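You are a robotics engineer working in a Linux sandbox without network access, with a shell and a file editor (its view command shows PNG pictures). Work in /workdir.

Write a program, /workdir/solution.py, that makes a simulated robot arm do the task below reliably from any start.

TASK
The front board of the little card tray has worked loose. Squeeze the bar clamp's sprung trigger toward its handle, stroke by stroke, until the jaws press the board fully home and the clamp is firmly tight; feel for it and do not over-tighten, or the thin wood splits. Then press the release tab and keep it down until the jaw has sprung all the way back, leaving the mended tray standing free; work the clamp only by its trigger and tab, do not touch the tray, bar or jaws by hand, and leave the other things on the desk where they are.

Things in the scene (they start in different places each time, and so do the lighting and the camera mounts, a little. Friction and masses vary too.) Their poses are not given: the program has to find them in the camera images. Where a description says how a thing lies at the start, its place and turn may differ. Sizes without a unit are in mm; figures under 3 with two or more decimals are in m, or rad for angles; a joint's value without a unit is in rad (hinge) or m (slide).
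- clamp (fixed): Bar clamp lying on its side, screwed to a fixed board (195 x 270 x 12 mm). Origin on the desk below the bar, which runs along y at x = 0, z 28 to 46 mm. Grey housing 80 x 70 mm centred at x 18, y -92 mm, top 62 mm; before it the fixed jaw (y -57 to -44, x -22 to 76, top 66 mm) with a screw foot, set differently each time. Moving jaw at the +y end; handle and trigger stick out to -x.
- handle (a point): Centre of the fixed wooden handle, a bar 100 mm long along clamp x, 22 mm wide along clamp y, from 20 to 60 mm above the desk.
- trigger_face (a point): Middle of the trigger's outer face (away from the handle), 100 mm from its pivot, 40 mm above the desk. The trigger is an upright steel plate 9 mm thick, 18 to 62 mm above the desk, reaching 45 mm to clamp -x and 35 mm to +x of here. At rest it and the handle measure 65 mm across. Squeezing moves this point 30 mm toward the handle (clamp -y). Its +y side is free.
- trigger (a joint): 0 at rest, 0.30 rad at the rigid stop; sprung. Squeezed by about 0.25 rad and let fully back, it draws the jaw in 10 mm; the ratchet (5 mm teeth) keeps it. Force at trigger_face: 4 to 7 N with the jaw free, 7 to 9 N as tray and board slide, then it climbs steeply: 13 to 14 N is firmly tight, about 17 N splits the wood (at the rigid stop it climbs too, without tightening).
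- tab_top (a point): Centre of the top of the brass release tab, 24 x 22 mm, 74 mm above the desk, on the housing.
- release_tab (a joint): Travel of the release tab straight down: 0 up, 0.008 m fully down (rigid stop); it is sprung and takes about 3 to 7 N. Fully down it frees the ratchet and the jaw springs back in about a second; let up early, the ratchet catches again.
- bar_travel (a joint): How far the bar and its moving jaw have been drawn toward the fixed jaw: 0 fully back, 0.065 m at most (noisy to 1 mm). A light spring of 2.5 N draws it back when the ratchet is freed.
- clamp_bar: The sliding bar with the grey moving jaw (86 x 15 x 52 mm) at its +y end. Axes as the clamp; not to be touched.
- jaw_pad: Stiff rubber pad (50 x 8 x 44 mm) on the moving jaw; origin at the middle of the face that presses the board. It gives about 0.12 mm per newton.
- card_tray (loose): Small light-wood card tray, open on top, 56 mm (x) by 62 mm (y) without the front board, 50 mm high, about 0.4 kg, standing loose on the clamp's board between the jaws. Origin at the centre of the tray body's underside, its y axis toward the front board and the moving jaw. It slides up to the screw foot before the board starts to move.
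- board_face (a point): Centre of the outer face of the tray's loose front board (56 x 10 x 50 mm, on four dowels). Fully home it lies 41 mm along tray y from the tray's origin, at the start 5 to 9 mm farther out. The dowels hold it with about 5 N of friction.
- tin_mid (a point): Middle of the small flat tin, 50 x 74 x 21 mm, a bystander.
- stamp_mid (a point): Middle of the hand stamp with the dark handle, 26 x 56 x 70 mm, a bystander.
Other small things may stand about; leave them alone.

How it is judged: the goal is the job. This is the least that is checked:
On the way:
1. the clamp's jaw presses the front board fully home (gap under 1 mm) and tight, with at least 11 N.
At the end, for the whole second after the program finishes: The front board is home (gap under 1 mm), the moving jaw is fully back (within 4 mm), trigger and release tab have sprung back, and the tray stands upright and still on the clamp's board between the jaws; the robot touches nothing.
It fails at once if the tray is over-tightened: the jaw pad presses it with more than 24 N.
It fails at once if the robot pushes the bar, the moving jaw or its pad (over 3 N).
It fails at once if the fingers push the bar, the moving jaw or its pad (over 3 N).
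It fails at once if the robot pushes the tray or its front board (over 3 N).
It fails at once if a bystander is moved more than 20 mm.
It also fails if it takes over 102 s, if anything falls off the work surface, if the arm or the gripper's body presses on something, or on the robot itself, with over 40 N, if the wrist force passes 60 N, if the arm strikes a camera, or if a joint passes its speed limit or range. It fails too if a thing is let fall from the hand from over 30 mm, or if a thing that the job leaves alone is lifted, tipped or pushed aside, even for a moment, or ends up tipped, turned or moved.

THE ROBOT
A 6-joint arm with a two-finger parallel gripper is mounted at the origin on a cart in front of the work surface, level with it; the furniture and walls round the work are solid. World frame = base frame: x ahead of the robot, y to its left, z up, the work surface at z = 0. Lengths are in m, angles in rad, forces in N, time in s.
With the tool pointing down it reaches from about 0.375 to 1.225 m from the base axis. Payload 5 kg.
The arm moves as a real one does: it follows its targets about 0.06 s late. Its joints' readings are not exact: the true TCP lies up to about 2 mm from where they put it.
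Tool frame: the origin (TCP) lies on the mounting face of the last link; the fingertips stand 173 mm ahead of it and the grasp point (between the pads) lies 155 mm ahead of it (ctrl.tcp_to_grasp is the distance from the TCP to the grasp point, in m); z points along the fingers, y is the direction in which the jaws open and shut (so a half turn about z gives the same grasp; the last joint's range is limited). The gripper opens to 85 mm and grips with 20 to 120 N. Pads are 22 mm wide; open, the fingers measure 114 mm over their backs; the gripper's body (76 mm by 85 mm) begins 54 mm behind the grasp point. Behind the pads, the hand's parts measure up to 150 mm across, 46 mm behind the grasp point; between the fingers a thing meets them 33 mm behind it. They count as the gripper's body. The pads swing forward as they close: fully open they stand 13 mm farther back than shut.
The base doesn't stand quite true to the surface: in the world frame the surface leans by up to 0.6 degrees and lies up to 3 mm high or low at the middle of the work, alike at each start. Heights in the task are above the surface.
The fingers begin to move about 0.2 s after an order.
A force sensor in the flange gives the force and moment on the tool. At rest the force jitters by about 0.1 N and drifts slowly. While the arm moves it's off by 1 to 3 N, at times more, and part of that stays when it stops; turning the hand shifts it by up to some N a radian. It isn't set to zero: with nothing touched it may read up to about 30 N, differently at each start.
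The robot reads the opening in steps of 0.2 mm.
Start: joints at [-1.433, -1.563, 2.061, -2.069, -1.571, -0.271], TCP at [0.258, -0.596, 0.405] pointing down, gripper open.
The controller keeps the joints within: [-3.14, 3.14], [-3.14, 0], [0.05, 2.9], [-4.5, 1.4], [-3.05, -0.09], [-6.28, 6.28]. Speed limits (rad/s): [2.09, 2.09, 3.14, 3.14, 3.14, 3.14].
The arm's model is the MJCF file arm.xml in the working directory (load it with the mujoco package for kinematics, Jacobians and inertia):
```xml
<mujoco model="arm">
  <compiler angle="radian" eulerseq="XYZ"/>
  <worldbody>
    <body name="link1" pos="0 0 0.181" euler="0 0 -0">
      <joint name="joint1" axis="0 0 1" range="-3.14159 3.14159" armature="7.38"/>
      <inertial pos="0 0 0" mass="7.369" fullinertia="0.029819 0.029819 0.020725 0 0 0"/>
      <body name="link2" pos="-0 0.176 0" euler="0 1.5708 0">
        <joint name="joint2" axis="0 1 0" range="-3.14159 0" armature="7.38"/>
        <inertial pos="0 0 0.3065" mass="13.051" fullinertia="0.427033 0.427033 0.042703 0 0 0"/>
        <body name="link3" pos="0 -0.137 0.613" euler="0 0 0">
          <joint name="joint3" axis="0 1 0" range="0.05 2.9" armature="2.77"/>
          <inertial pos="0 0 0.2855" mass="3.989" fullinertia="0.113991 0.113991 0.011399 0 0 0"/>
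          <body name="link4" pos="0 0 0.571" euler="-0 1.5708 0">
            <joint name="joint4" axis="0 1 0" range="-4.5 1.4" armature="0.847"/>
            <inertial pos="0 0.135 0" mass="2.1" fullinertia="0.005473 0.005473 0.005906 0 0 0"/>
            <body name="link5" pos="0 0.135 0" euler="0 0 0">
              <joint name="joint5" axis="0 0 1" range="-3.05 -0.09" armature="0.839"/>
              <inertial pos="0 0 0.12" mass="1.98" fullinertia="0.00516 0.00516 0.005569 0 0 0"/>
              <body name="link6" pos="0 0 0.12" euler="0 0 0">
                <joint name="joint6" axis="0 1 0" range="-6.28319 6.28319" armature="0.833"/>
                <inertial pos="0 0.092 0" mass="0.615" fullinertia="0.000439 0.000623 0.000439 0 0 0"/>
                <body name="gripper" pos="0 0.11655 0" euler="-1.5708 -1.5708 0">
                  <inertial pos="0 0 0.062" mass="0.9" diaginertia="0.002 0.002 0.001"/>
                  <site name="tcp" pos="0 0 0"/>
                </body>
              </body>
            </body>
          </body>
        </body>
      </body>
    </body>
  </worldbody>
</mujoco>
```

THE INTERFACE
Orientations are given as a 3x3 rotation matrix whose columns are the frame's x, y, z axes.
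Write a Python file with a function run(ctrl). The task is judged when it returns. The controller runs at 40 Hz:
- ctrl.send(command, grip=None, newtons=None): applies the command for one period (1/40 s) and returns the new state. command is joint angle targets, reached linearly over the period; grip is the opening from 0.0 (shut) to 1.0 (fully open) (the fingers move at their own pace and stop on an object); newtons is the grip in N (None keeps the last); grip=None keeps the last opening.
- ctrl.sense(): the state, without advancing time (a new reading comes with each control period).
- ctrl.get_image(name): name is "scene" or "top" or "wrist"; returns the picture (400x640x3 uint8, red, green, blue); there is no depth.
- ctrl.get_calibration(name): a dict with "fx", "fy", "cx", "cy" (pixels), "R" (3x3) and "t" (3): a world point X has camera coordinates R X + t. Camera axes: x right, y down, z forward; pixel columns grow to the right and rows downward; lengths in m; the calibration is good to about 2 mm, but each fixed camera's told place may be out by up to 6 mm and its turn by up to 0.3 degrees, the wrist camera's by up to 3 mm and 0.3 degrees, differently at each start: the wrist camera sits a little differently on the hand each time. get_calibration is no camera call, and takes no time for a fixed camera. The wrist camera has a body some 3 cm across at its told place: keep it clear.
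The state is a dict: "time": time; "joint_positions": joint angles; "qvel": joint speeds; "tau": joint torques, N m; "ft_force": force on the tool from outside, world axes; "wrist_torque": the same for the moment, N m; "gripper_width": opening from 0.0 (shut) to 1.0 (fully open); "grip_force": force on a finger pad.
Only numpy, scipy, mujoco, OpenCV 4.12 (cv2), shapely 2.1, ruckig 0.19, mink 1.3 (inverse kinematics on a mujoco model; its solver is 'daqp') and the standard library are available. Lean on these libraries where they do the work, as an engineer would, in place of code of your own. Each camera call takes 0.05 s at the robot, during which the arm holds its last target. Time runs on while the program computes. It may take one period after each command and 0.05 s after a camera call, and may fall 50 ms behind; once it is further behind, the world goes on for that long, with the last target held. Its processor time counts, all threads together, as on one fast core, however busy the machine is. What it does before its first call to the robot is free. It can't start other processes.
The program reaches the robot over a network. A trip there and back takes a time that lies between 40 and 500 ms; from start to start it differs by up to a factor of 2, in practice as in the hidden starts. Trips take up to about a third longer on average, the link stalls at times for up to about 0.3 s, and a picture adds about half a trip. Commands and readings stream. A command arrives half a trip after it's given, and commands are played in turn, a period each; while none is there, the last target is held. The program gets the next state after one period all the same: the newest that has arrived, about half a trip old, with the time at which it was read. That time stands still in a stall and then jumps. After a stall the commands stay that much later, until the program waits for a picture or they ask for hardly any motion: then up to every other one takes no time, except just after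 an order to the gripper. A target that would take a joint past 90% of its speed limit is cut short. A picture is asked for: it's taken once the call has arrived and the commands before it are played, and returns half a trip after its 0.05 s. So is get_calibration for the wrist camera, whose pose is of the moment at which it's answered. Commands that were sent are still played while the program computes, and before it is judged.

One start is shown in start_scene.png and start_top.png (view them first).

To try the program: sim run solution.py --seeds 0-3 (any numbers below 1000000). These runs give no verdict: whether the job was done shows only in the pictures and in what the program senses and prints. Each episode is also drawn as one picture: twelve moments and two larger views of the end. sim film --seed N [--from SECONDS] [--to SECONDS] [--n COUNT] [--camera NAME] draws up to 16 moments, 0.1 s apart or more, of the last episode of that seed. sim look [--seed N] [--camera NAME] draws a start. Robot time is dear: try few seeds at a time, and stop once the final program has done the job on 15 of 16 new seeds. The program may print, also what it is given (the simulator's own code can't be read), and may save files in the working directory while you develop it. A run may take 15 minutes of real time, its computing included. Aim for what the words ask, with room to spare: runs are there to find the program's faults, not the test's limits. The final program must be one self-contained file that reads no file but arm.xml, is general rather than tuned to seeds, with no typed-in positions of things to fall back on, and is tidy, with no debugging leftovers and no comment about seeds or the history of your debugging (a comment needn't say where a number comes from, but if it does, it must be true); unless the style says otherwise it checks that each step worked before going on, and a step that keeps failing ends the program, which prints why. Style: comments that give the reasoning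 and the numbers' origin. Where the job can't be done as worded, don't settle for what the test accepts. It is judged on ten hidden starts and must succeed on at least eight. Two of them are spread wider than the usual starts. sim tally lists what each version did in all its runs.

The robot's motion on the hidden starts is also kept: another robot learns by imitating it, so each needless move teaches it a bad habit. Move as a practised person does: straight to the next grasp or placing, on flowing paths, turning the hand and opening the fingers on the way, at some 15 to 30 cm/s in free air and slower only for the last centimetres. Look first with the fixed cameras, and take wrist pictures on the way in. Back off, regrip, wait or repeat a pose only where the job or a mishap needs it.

View /workdir/start_scene.png

View /workdir/start_top.png

```bash
cd /workdir; ls -la; cat arm.xml; sim --help; nproc; python -V
```

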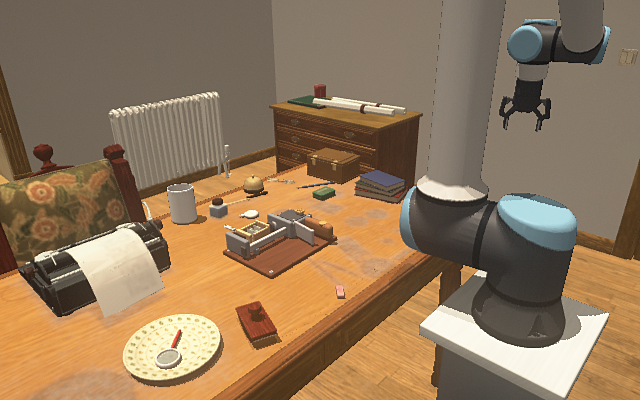

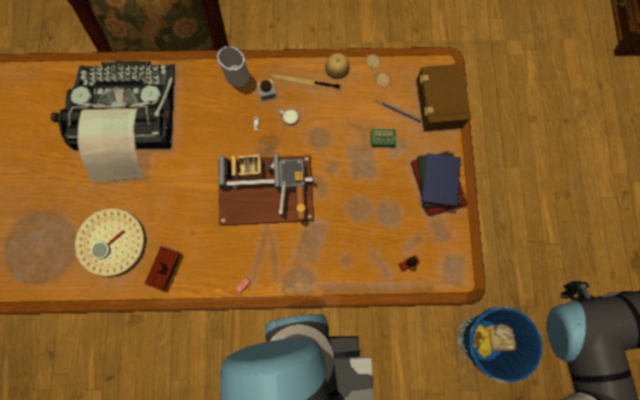

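```text
total 756
drwxr-xr-x  3 agent agent   4096 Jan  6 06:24 .
drwxr-xr-x 23 root  root    4096 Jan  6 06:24 ..
-rw-r--r--  1 agent agent   1911 Jan  1  1970 arm.xml
drwxr-xr-x  2 agent agent   4096 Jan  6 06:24 pics
-rw-r--r--  1 agent agent 397335 Jan  1  1970 start_scene.png
-rw-r--r--  1 agent agent 355319 Jan  1  1970 start_top.png
<mujoco model="arm">
  <compiler angle="radian" eulerseq="XYZ"/>
  <worldbody>
    <body name="link1" pos="0 0 0.181" euler="0 0 -0">
      <joint name="joint1" axis="0 0 1" range="-3.14159 3.14159" armature="7.38"/>
      <inertial pos="0 0 0" mass="7.369" fullinertia="0.029819 0.029819 0.020725 0 0 0"/>
      <body name="link2" pos="-0 0.176 0" euler="0 1.5708 0">
        <joint name="joint2" axis="0 1 0" range="-3.14159 0" armature="7.38"/>
        <inertial pos="0 0 0.3065" mass="13.051" fullinertia="0.427033 0.427033 0.042703 0 0 0"/>
        <body name="link3" pos="0 -0.137 0.613" euler="0 0 0">
          <joint name="joint3" axis="0 1 0" range="0.05 2.9" armature="2.77"/>
          <inertial pos="0 0 0.2855" mass="3.989" fullinertia="0.113991 0.113991 0.011399 0 0 0"/>
          <body name="link4" pos="0 0 0.571" euler="-0 1.5708 0">
            <joint name="joint4" axis="0 1 0" range="-4.5 1.4" armature="0.847"/>
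            <inertial pos="0 0.135 0" mass="2.1" fullinertia="0.005473 0.005473 0.005906 0 0 0"/>
            <body name="link5" pos="0 0.135 0" euler="0 0 0">
              <joint name="joint5" axis="0 0 1" range="-3.05 -0.09" armature="0.839"/>
              <inertial pos="0 0 0.12" mass="1.98" fullinertia="0.00516 0.00516 0.005569 0 0 0"/>
              <body name="link6" pos="0 0 0.12" euler="0 0 0">
                <joint name="joint6" axis="0 1 0" range="-6.28319 6.28319" armature="0.833"/>
                <inertial pos="0 0.092 0" mass="0.615" fullinertia="0.000439 0.000623 0.000439 0 0 0"/>
                <body name="gripper" pos="0 0.11655 0" euler="-1.5708 -1.5708 0">
                  <inertial pos="0 0 0.062" mass="0.9" diaginertia="0.002 0.002 0.001"/>
                  <site name="tcp" pos="0 0 0"/>
                </body>
              </body>
            </body>
          </body>
        </body>
      </body>
    </body>
  </worldbody>
</mujoco>usage: sim [-h] {run,look,film,tally} ...

positional arguments:
  {run,look,film,tally}

options:
  -h, --help            show this help message and exit
4
Python 3.13.15
```

```bash
cd /workdir; for c in run look film tally; do sim $c --help; done; ls pics; sim tally; python -c "
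import cv2
for n,b in (('top',(200,130,340,240)),('scene',(205,180,355,290))):
    im=cv2.imread(f'start_{n}.png')[b[1]:b[3],b[0]:b[2]]
    cv2.imwrite(f'/tmp/{n}.png',cv2.resize(im,None,fx=7,fy=7,interpolation=cv2.INTER_CUBIC))
"
```

View /tmp/top.png

View /tmp/scene.png

```text
usage: sim run [-h] [--seeds SEEDS] [--film] program

positional arguments:
  program

options:
  -h, --help     show this help message and exit
  --seeds SEEDS
  --film
usage: sim look [-h] [--seed SEED] [--camera CAMERA]

options:
  -h, --help       show this help message and exit
  --seed SEED
  --camera CAMERA
usage: sim film [-h] [--seed SEED] [--from START] [--to STOP] [--n N]
                [--camera CAMERA]

options:
  -h, --help       show this help message and exit
  --seed SEED
  --from START
  --to STOP
  --n N
  --camera CAMERA
usage: sim tally [-h] [program]

positional arguments:
  program

options:
  -h, --help  show this help message and exit
no runs yet
```

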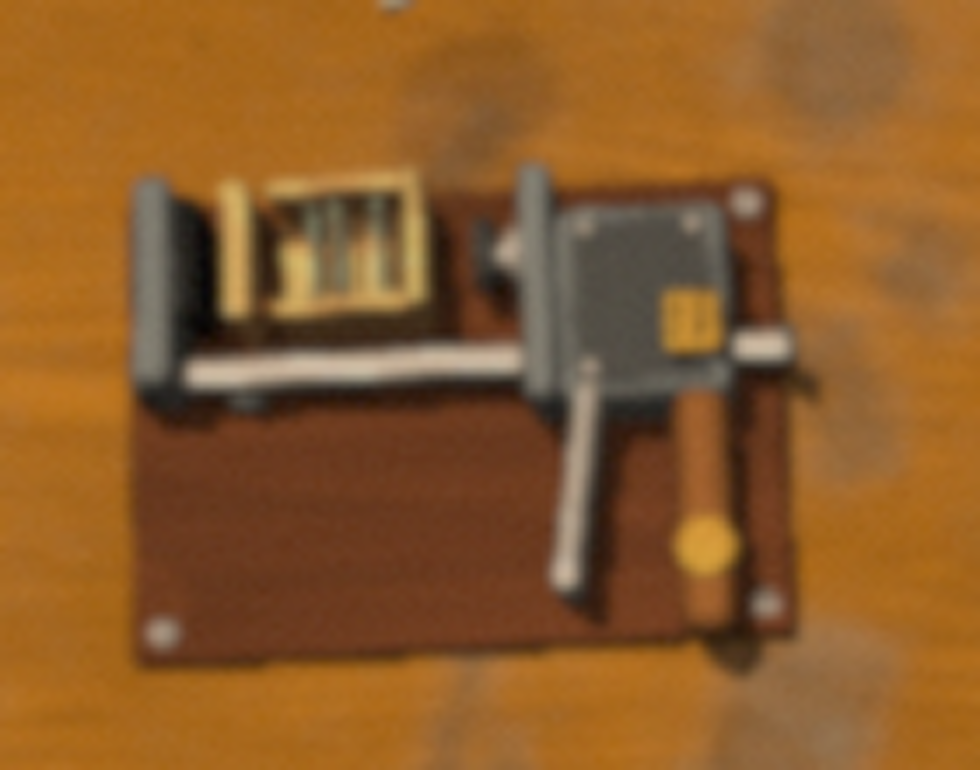

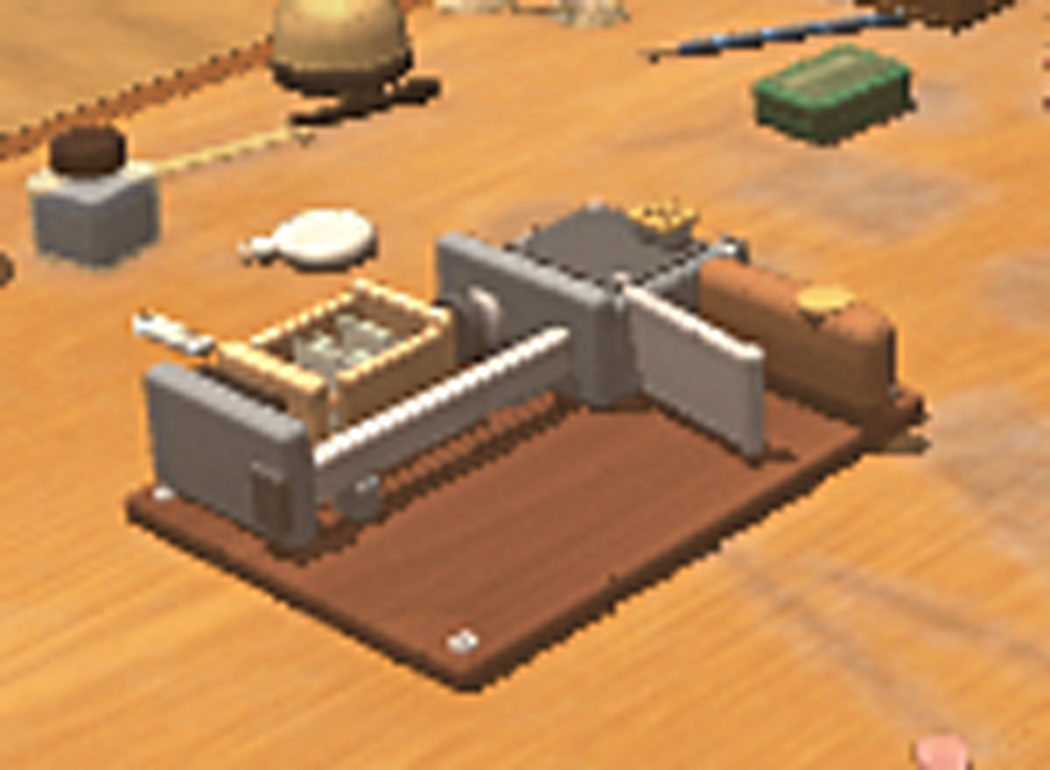

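```bash
cd /workdir; for s in 0 1 2 3 4 5 6 7; do sim look --seed $s --camera top; done; sim look --seed 0 --camera wrist; sim look --seed 1; ls -la pics
```

```text
picture: /workdir/pics/look_1.png
picture: /workdir/pics/look_2.png
picture: /workdir/pics/look_3.png
picture: /workdir/pics/look_4.png
picture: /workdir/pics/look_5.png
picture: /workdir/pics/look_6.png
picture: /workdir/pics/look_7.png
picture: /workdir/pics/look_8.png
picture: /workdir/pics/look_9.png
picture: /workdir/pics/look_10.png
total 3588
drwxr-xr-x 2 agent agent   4096 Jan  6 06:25 .
drwxr-xr-x 3 agent agent   4096 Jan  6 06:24 ..
-rw-r--r-- 1 agent agent 354326 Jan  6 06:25 look_1.png
-rw-r--r-- 1 agent agent 407237 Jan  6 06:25 look_10.png
-rw-r--r-- 1 agent agent 354956 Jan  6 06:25 look_2.png
-rw-r--r-- 1 agent agent 355706 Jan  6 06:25 look_3.png
-rw-r--r-- 1 agent agent 352624 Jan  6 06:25 look_4.png
-rw-r--r-- 1 agent agent 356972 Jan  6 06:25 look_5.png
-rw-r--r-- 1 agent agent 355773 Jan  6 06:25 look_6.png
-rw-r--r-- 1 agent agent 349370 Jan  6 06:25 look_7.png
-rw-r--r-- 1 agent agent 355569 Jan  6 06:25 look_8.png
-rw-r--r-- 1 agent agent 404223 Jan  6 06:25 look_9.png
```

```bash
cd /workdir; python -c "
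import cv2,numpy as np
ims=[cv2.imread(f'pics/look_{i}.png') for i in range(1,11)]
print([i.shape for i in ims])
cv2.imwrite('/tmp/m.png',np.vstack([np.hstack(ims[i:i+3]) for i in (0,3,6)]))
"
```

View /tmp/m.png

```text
[(400, 640, 3), (400, 640, 3), (400, 640, 3), (400, 640, 3), (400, 640, 3), (400, 640, 3), (400, 640, 3), (400, 640, 3), (400, 640, 3), (400, 640, 3)]
```

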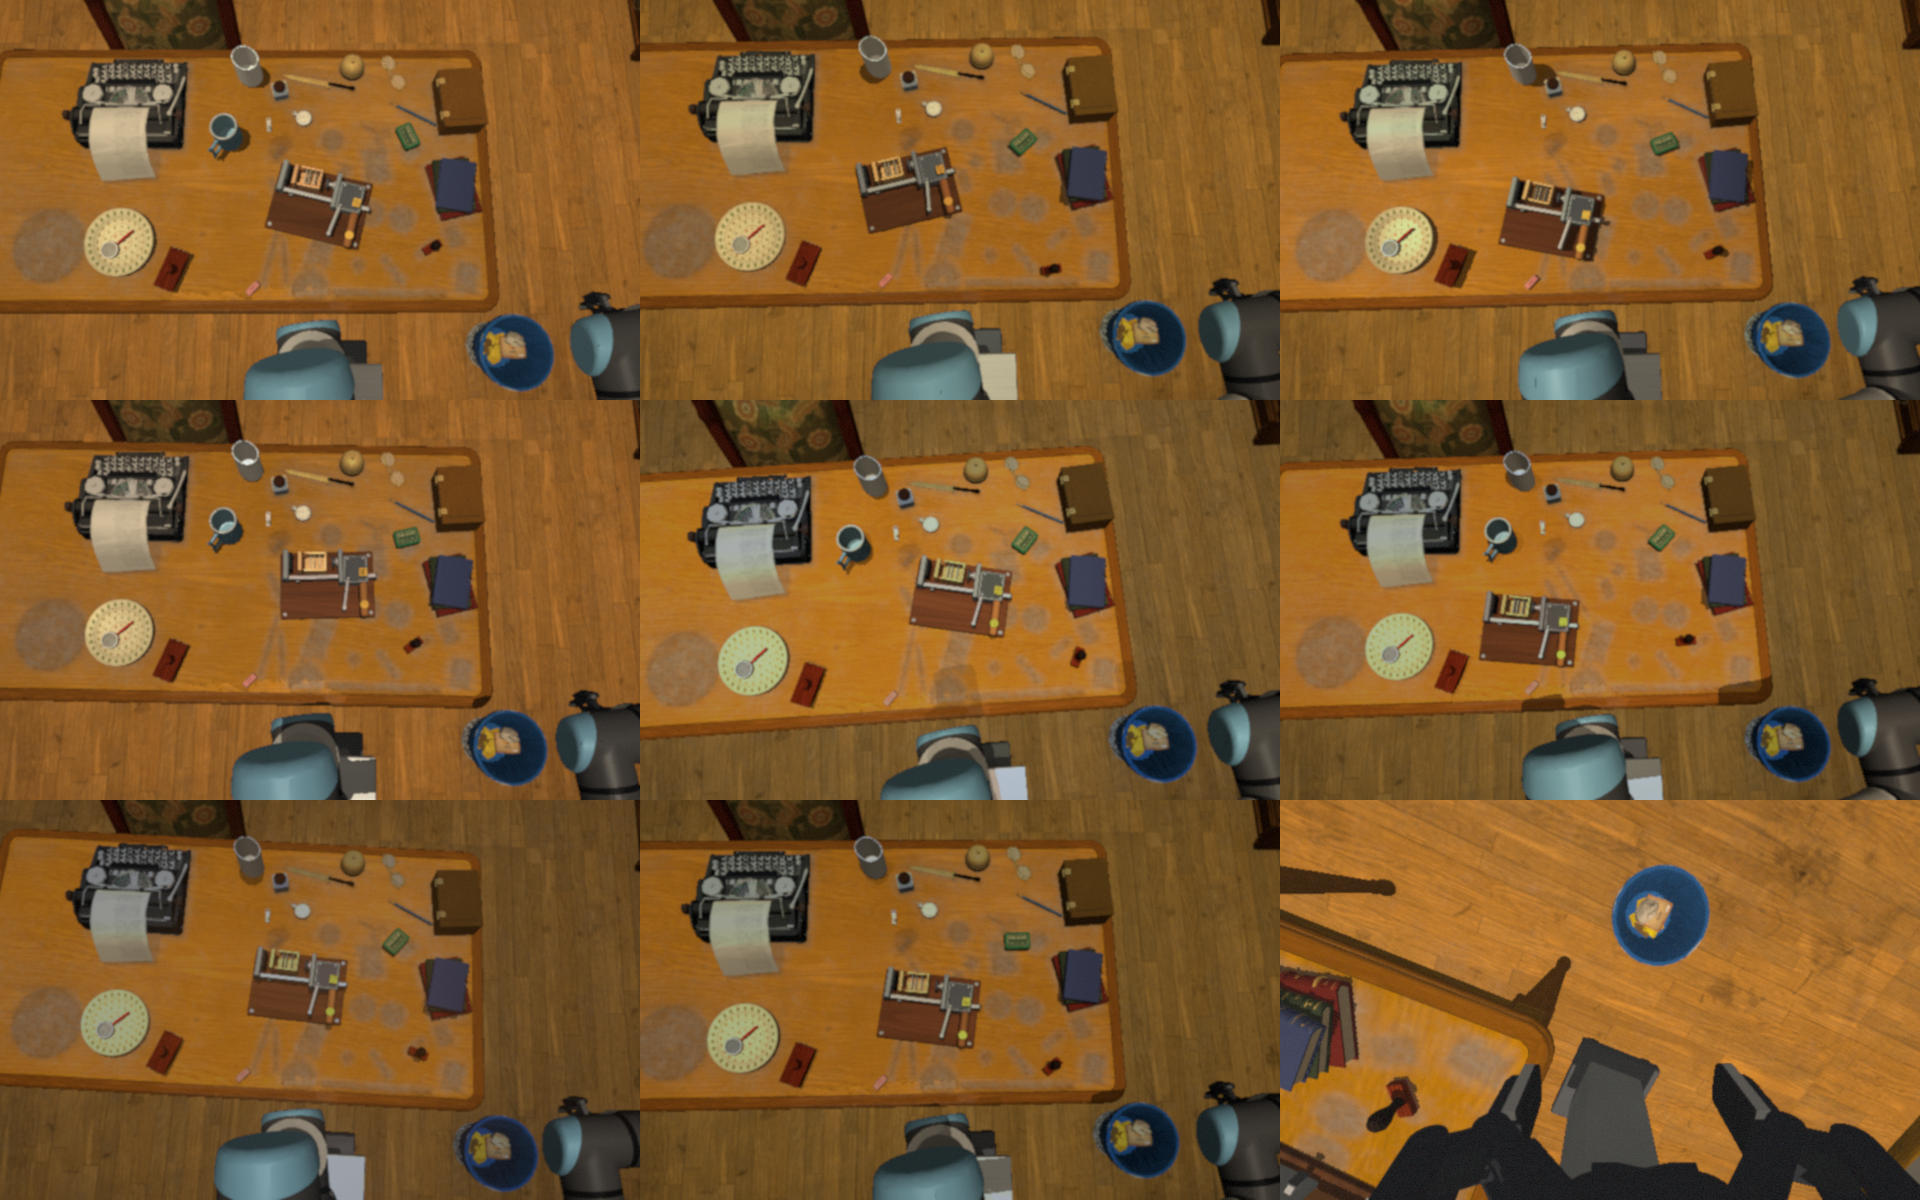

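```bash
cd /workdir; mkdir -p data; cat > probe0.py <<'E'
import numpy as np, pickle, time, os
def run(ctrl):
    s=ctrl.sense(); print(s, ctrl.tcp_to_grasp)
    d={}
    for n in ('top','scene','wrist'):
        d[n]=(ctrl.get_image(n),ctrl.get_calibration(n)); print(n,d[n][1],ctrl.sense()['time'])
    d['s']=s
    for i in range(12):
        print(round(ctrl.send(s['joint_positions'])['time'],3),end=' ')
    k=len([f for f in os.listdir('data') if f.startswith('p0')])
    pickle.dump(d,open(f'data/p0_{k}.pkl','wb'))
E
sim run probe0.py --seeds 0-1; ls data pics
```

```text
seed 0: ran (2.5 s)
  peaks (forces smoothed over 0.04 s; joint_speed as a share of its limit): {'wrist_N': 0.03, 'joint_speed': 0.0}
  printed:
    {'time': 0.0, 'joint_positions': array([-1.4330248 , -1.56331363,  2.06124739, -2.06879059, -1.57079971,
           -0.27106445]), 'qvel': array([ 0.00086026, -0.0002986 , -0.00160196, -0.00057197, -0.0009566 ,
           -0.00019827]), 'tau': array([-2.25626146e-01, -4.19386618e+01, -4.15192724e+01, -4.15605327e+00,
           -1.44815700e-02,  1.45673822e-02]), 'ft_force': array([ 2.80568661,  4.98837869, -8.32975292]), 'wrist_torque': array([ 0.15938139, -0.01679658,  0.04498178]), 'grip_force': 0.0, 'gripper_width': 0.9990632318501169} 0.1547
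    top {'fx': 485.0330225980364, 'fy': 485.0330225980364, 'cx': 321.73781279976714, 'cy': 198.33603361146768, 'R': array([[-4.12671607e-03, -9.99991016e-01, -9.68368187e-04],
           [-9.75176708e-01,  4.23870008e-03, -2.21387493e-01],
           [ 2.21389609e-01,  3.07267733e-05, -9.75185439e-01]]), 't': array([0.002958  , 0.59066028, 1.25323844])} 0.1667
    scene {'fx': 457.20746814410074, 'fy': 457.20746814410074, 'cx': 319.6103713884541, 'cy': 204.68917489804753, 'R': array([[-0.7601071 , -0.64914708, -0.02907334],
           [-0.26702316,  0.35282991, -0.89677739],
           [ 0.59239837, -0.67388361, -0.44152582]]), 't': array([0.40370054, 0.2171138 , 1.00277904])} 0.4167
    wrist {'fx': 297.79420135997304, 'fy': 297.79420135997304, 'cx': 323.41143893099195, 'cy': 202.62504451097007, 'R': array([[-9.18126411e-01, -3.96287465e-01, -3.73402829e-04],
           [-3.76089115e-01,  8.71032730e-01,  3.16004684e-01],
           [-1.24903449e-01,  2.90272679e-01, -9.48757556e-01]]), 't': array([0.01176619, 0.57483521, 0.58473282])} 0.7667
    0.775 0.8 0.842 0.85 0.875 0.9 0.925 0.967 0.992 1.025 1.05 1.05 
seed 1: ran (2.88 s)
  peaks (forces smoothed over 0.04 s; joint_speed as a share of its limit): {'wrist_N': 0.03, 'joint_speed': 0.0}
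  printed:
    {'time': 0.0, 'joint_positions': array([-1.43299475, -1.56328609,  2.0612055 , -2.0688205 , -1.57079123,
           -0.27098498]), 'qvel': array([-1.23122405e-04,  3.94612985e-04, -1.39221757e-03, -3.93078438e-05,
            1.77984156e-03,  1.04253187e-03]), 'tau': array([-2.17860655e-01, -4.19856196e+01, -4.15015489e+01, -4.15073523e+00,
            2.50896413e-02,  3.35907101e-02]), 'ft_force': array([ 0.63119538, -5.04372109, -2.15571412]), 'wrist_torque': array([0.02272469, 0.00979025, 0.00480012]), 'grip_force': 0.0, 'gripper_width': 0.9990632318501169} 0.1547
    top {'fx': 485.0330225980364, 'fy': 485.0330225980364, 'cx': 321.73781279976714, 'cy': 198.33603361146768, 'R': array([[-1.89735197e-02, -9.99819533e-01,  9.52500922e-04],
           [-9.80124146e-01,  1.84115810e-02, -1.97528916e-01],
           [ 1.97475732e-01, -4.68138793e-03, -9.80296598e-01]]), 't': array([-0.00588727,  0.55896079,  1.26286725])} 0.225
    scene {'fx': 457.20746814410074, 'fy': 457.20746814410074, 'cx': 319.6103713884541, 'cy': 204.68917489804753, 'R': array([[-0.73688945, -0.67594199, -0.00981637],
           [-0.29292513,  0.33235683, -0.89651202],
           [ 0.60925266, -0.65775479, -0.44291064]]), 't': array([0.44395458, 0.22975509, 0.99712775])} 0.5667
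    wrist {'fx': 297.79420135997304, 'fy': 297.79420135997304, 'cx': 323.41143893099195, 'cy': 202.62504451097007, 'R': array([[-9.18126477e-01, -3.96287310e-01, -3.73476653e-04],
           [-3.76088960e-01,  8.71032714e-01,  3.16004912e-01],
           [-1.24903426e-01,  2.90272937e-01, -9.48757480e-01]]), 't': array([0.01176906, 0.57483534, 0.58473302])} 1.0917
    1.117 1.15 1.175 1.2 1.225 1.25 1.275 1.292 1.308 1.333 1.367 1.392 
seed 0 drawn, picture: /workdir/pics/film_2_0.png
seed 1 drawn, picture: /workdir/pics/film_2_1.png
2 run
data:
p0_0.pkl
p0_1.pkl

pics:
film_2_0.png
film_2_1.png
look_1.png
look_10.png
look_2.png
look_3.png
look_4.png
look_5.png
look_6.png
look_7.png
look_8.png
look_9.png
```

```bash
cd /workdir; cat > /tmp/a.py <<'E'
import pickle,numpy as np,mujoco,cv2
np.set_printoptions(precision=4,suppress=True)
m=mujoco.MjModel.from_xml_path('arm.xml');d=mujoco.MjData(m)
outs=[]
for k in (0,1):
    D=pickle.load(open(f'data/p0_{k}.pkl','rb'))
    d.qpos[:]=D['s']['joint_positions'];mujoco.mj_kinematics(m,d)
    p=d.site_xpos[0];R=d.site_xmat[0].reshape(3,3);print(p,R)
    for n in ('top','scene','wrist'):
        c=D[n][1];C=-c['R'].T@c['t'];print(n,C)
    print(R.T@(C-p),R.T@c['R'].T)
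    im,c=D['top']
    K=np.array([[c['fx'],0,c['cx']],[0,c['fy'],c['cy']],[0,0,1]])
    # col->-y, row->-x 
    A=np.array([[0,-.0005,.85],[-.0005,0,.25],[0,0,.012],[0,0,1]])
    H=K@np.c_[c['R'],c['t']]@A
    outs.append(cv2.warpPerspective(im,H,(1000,900),flags=cv2.WARP_INVERSE_MAP|cv2.INTER_CUBIC))
cv2.imwrite('/tmp/m.png',np.hstack(outs)[:,:,::-1])
E
python /tmp/a.py
```

View /tmp/m.png

```text
[ 0.2584 -0.5964  0.4047] [[ 0.3975 -0.9176  0.    ]
 [-0.9176 -0.3975 -0.0001]
 [ 0.0001  0.     -1.    ]]
top [0.2986 0.0004 1.3529]
scene [-0.2292  0.8612  0.6492]
wrist [ 0.3    -0.6658  0.3731]
[ 0.0802 -0.0107  0.0316] [[-0.0014 -0.9487 -0.3161]
 [ 1.     -0.0012 -0.0008]
 [ 0.0004 -0.3161  0.9487]]
[ 0.2584 -0.5964  0.4047] [[ 0.3975 -0.9176  0.    ]
 [-0.9176 -0.3975 -0.0001]
 [ 0.0001  0.     -1.    ]]
top [ 0.2984 -0.0103  1.3484]
scene [-0.2131  0.8796  0.652 ]
wrist [ 0.3    -0.6658  0.3731]
[ 0.0802 -0.0107  0.0316] [[-0.0013 -0.9487 -0.3161]
 [ 1.     -0.0011 -0.0008]
 [ 0.0004 -0.3161  0.9487]]
```

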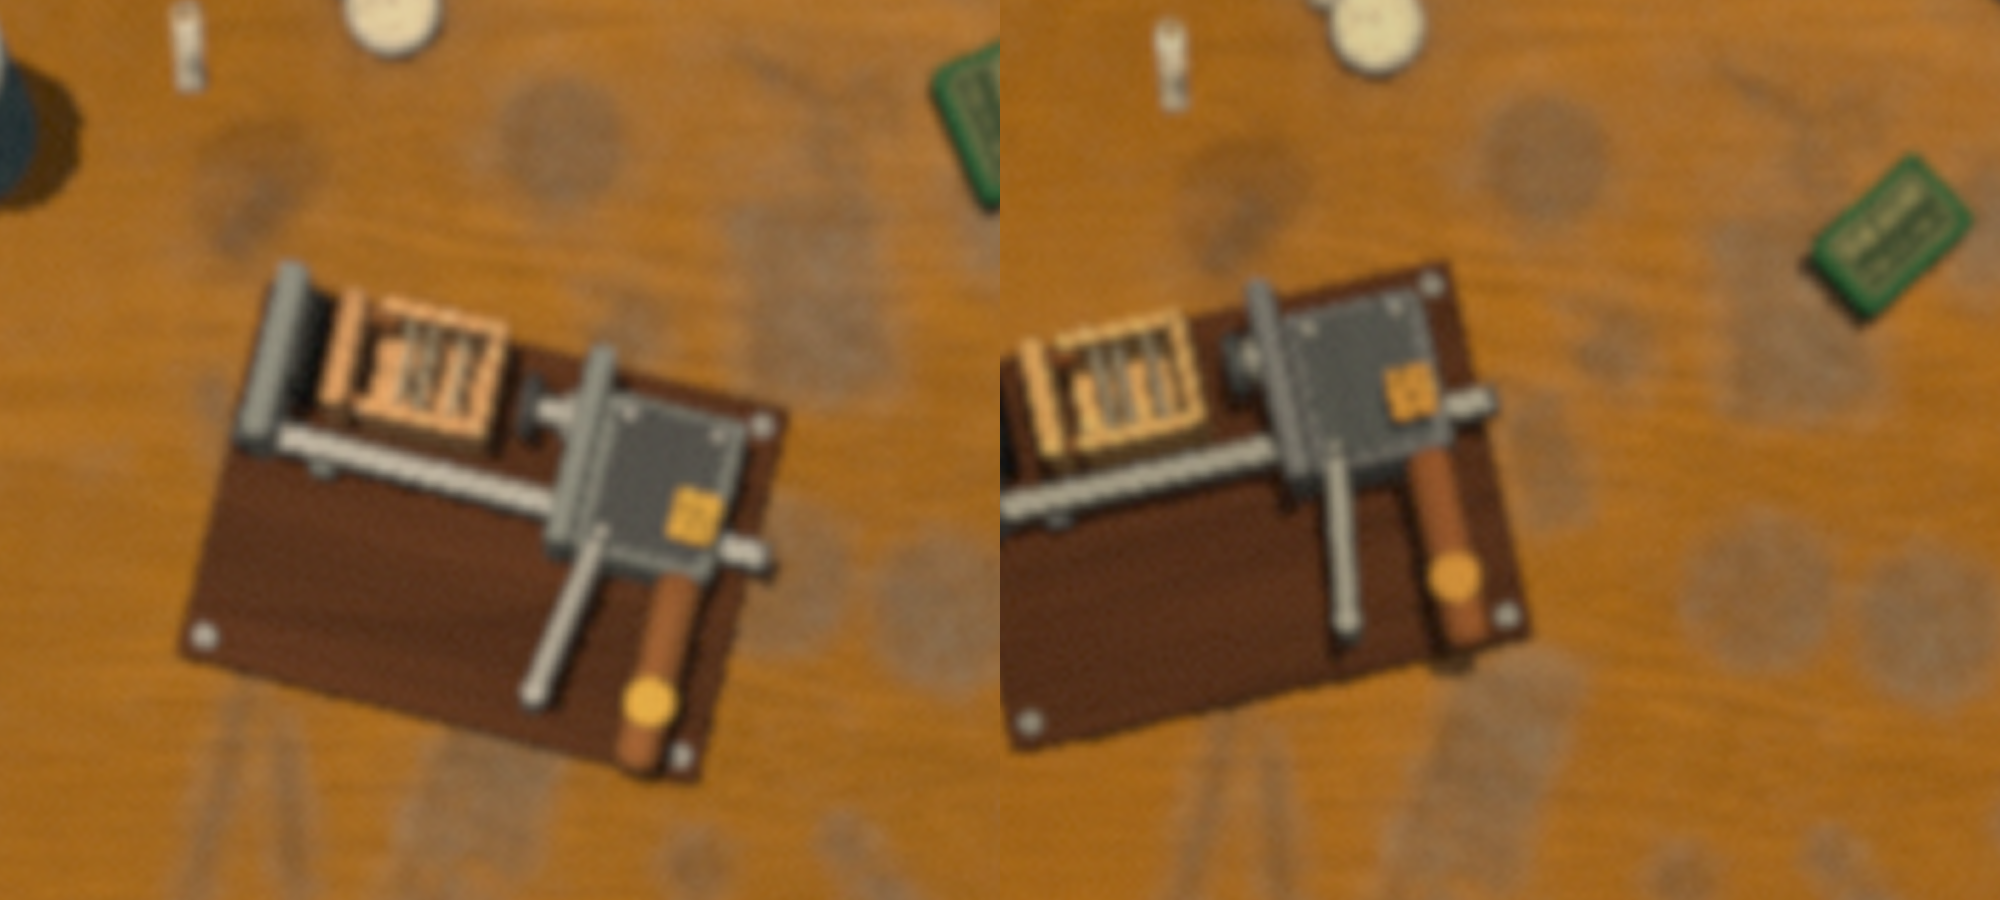

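```bash
cd /workdir; cat > lib0.py <<'E'
import numpy as np, pickle, os, mujoco, mink
from scipy.spatial.transform import Rotation
DT=.025
def down(yaw):
    c,s=np.cos(yaw),np.sin(yaw); return np.array([[c,s,0],[s,-c,0],[0,0,-1.]])
class A:
    def __init__(s,ctrl):
        s.m=mujoco.MjModel.from_xml_path('arm.xml'); s.cfg=mink.Configuration(s.m); s.d=mujoco.MjData(s.m)
        s.task=mink.FrameTask('tcp','site',1.,1.); s.c=ctrl; s.st=ctrl.sense(); s.cfg.update(s.st['joint_positions'])
        s.p,R=s.fk(s.st['joint_positions']); s.yaw=np.arctan2(R[1,0],R[0,0]); s.log=[]; s.tag=''
    def fk(s,q):
        s.d.qpos[:]=q; mujoco.mj_kinematics(s.m,s.d); R=s.d.site_xmat[0].reshape(3,3).copy(); return s.d.site_xpos[0]+.173*R[:,2],R
    def step(s,p,yaw,grip=None):
        s.task.set_target(mink.SE3.from_rotation_and_translation(mink.SO3.from_matrix(down(yaw)),p+[0,0,.173]))
        for i in range(2): s.cfg.integrate_inplace(mink.solve_ik(s.cfg,[s.task],1.,'daqp',damping=1e-9,limits=[]),1.)
        s.st=s.c.send(s.cfg.q,grip=grip); s.p=np.array(p); s.yaw=yaw
        s.log.append(dict(s.st,cmd=s.p.copy(),tip=s.fk(s.st['joint_positions'])[0],tag=s.tag))
    def go(s,p,yaw,T,grip=None):
        p0,y0=s.p,s.yaw;n=int(T/DT)
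        for i in range(1,n+1):
            u=i/n;u=u**3*(10-15*u+6*u*u); s.step(p0+(p-p0)*u,y0+(yaw-y0)*u,grip)
    def hold(s,T):
        for i in range(int(T/DT)): s.step(s.p,s.yaw)
E
cat lib0.py > probe1.py; cat >> probe1.py <<'E'
def run(ctrl):
    a=A(ctrl); yaw=-.237; Rz=Rotation.from_euler('z',yaw).as_matrix(); o=np.array([.584,.0075,0])+Rz@[.022,.005,0]
    out=[]
    for p,T in (((-.09,-.045,.17),3.5),((.03,-.03,.14),1),((0,-.16,.13),1),((-.09,-.13,.11),1),((.03,.03,.11),1.3)):
        a.go(o+Rz@p,yaw+np.pi/2,T,grip=0.); a.hold(.2)
        out.append((ctrl.get_image('wrist'),ctrl.get_calibration('wrist'),ctrl.sense()))
    pickle.dump((out,a.log,ctrl.get_image('scene'),ctrl.get_image('top')),open('data/p1.pkl','wb'))
E
sim run probe1.py --seeds 0; python -c "
import pickle,cv2,numpy as np
o,l,s,t=pickle.load(open('data/p1.pkl','rb'))
ims=[x[0] for x in o]+[s]
cv2.imwrite('/tmp/m.png',cv2.resize(np.vstack([np.hstack(ims[i:i+2]) for i in (0,2,4)])[:,:,::-1],None,fx=1.5,fy=1.5,interpolation=cv2.INTER_CUBIC))
"; python -c "import matplotlib"
```

View /tmp/m.png

```text
seed 0: ran (12.38 s)
  peaks (forces smoothed over 0.04 s; joint_speed as a share of its limit): {'wrist_N': 2.68, 'joint_speed': 0.31}
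seed 0 drawn, picture: /workdir/pics/film_3_0.png
1 run
Traceback (most recent call last):
  File "<string>", line 1, in <module>
    import matplotlib
ModuleNotFoundError: No module named 'matplotlib'
```

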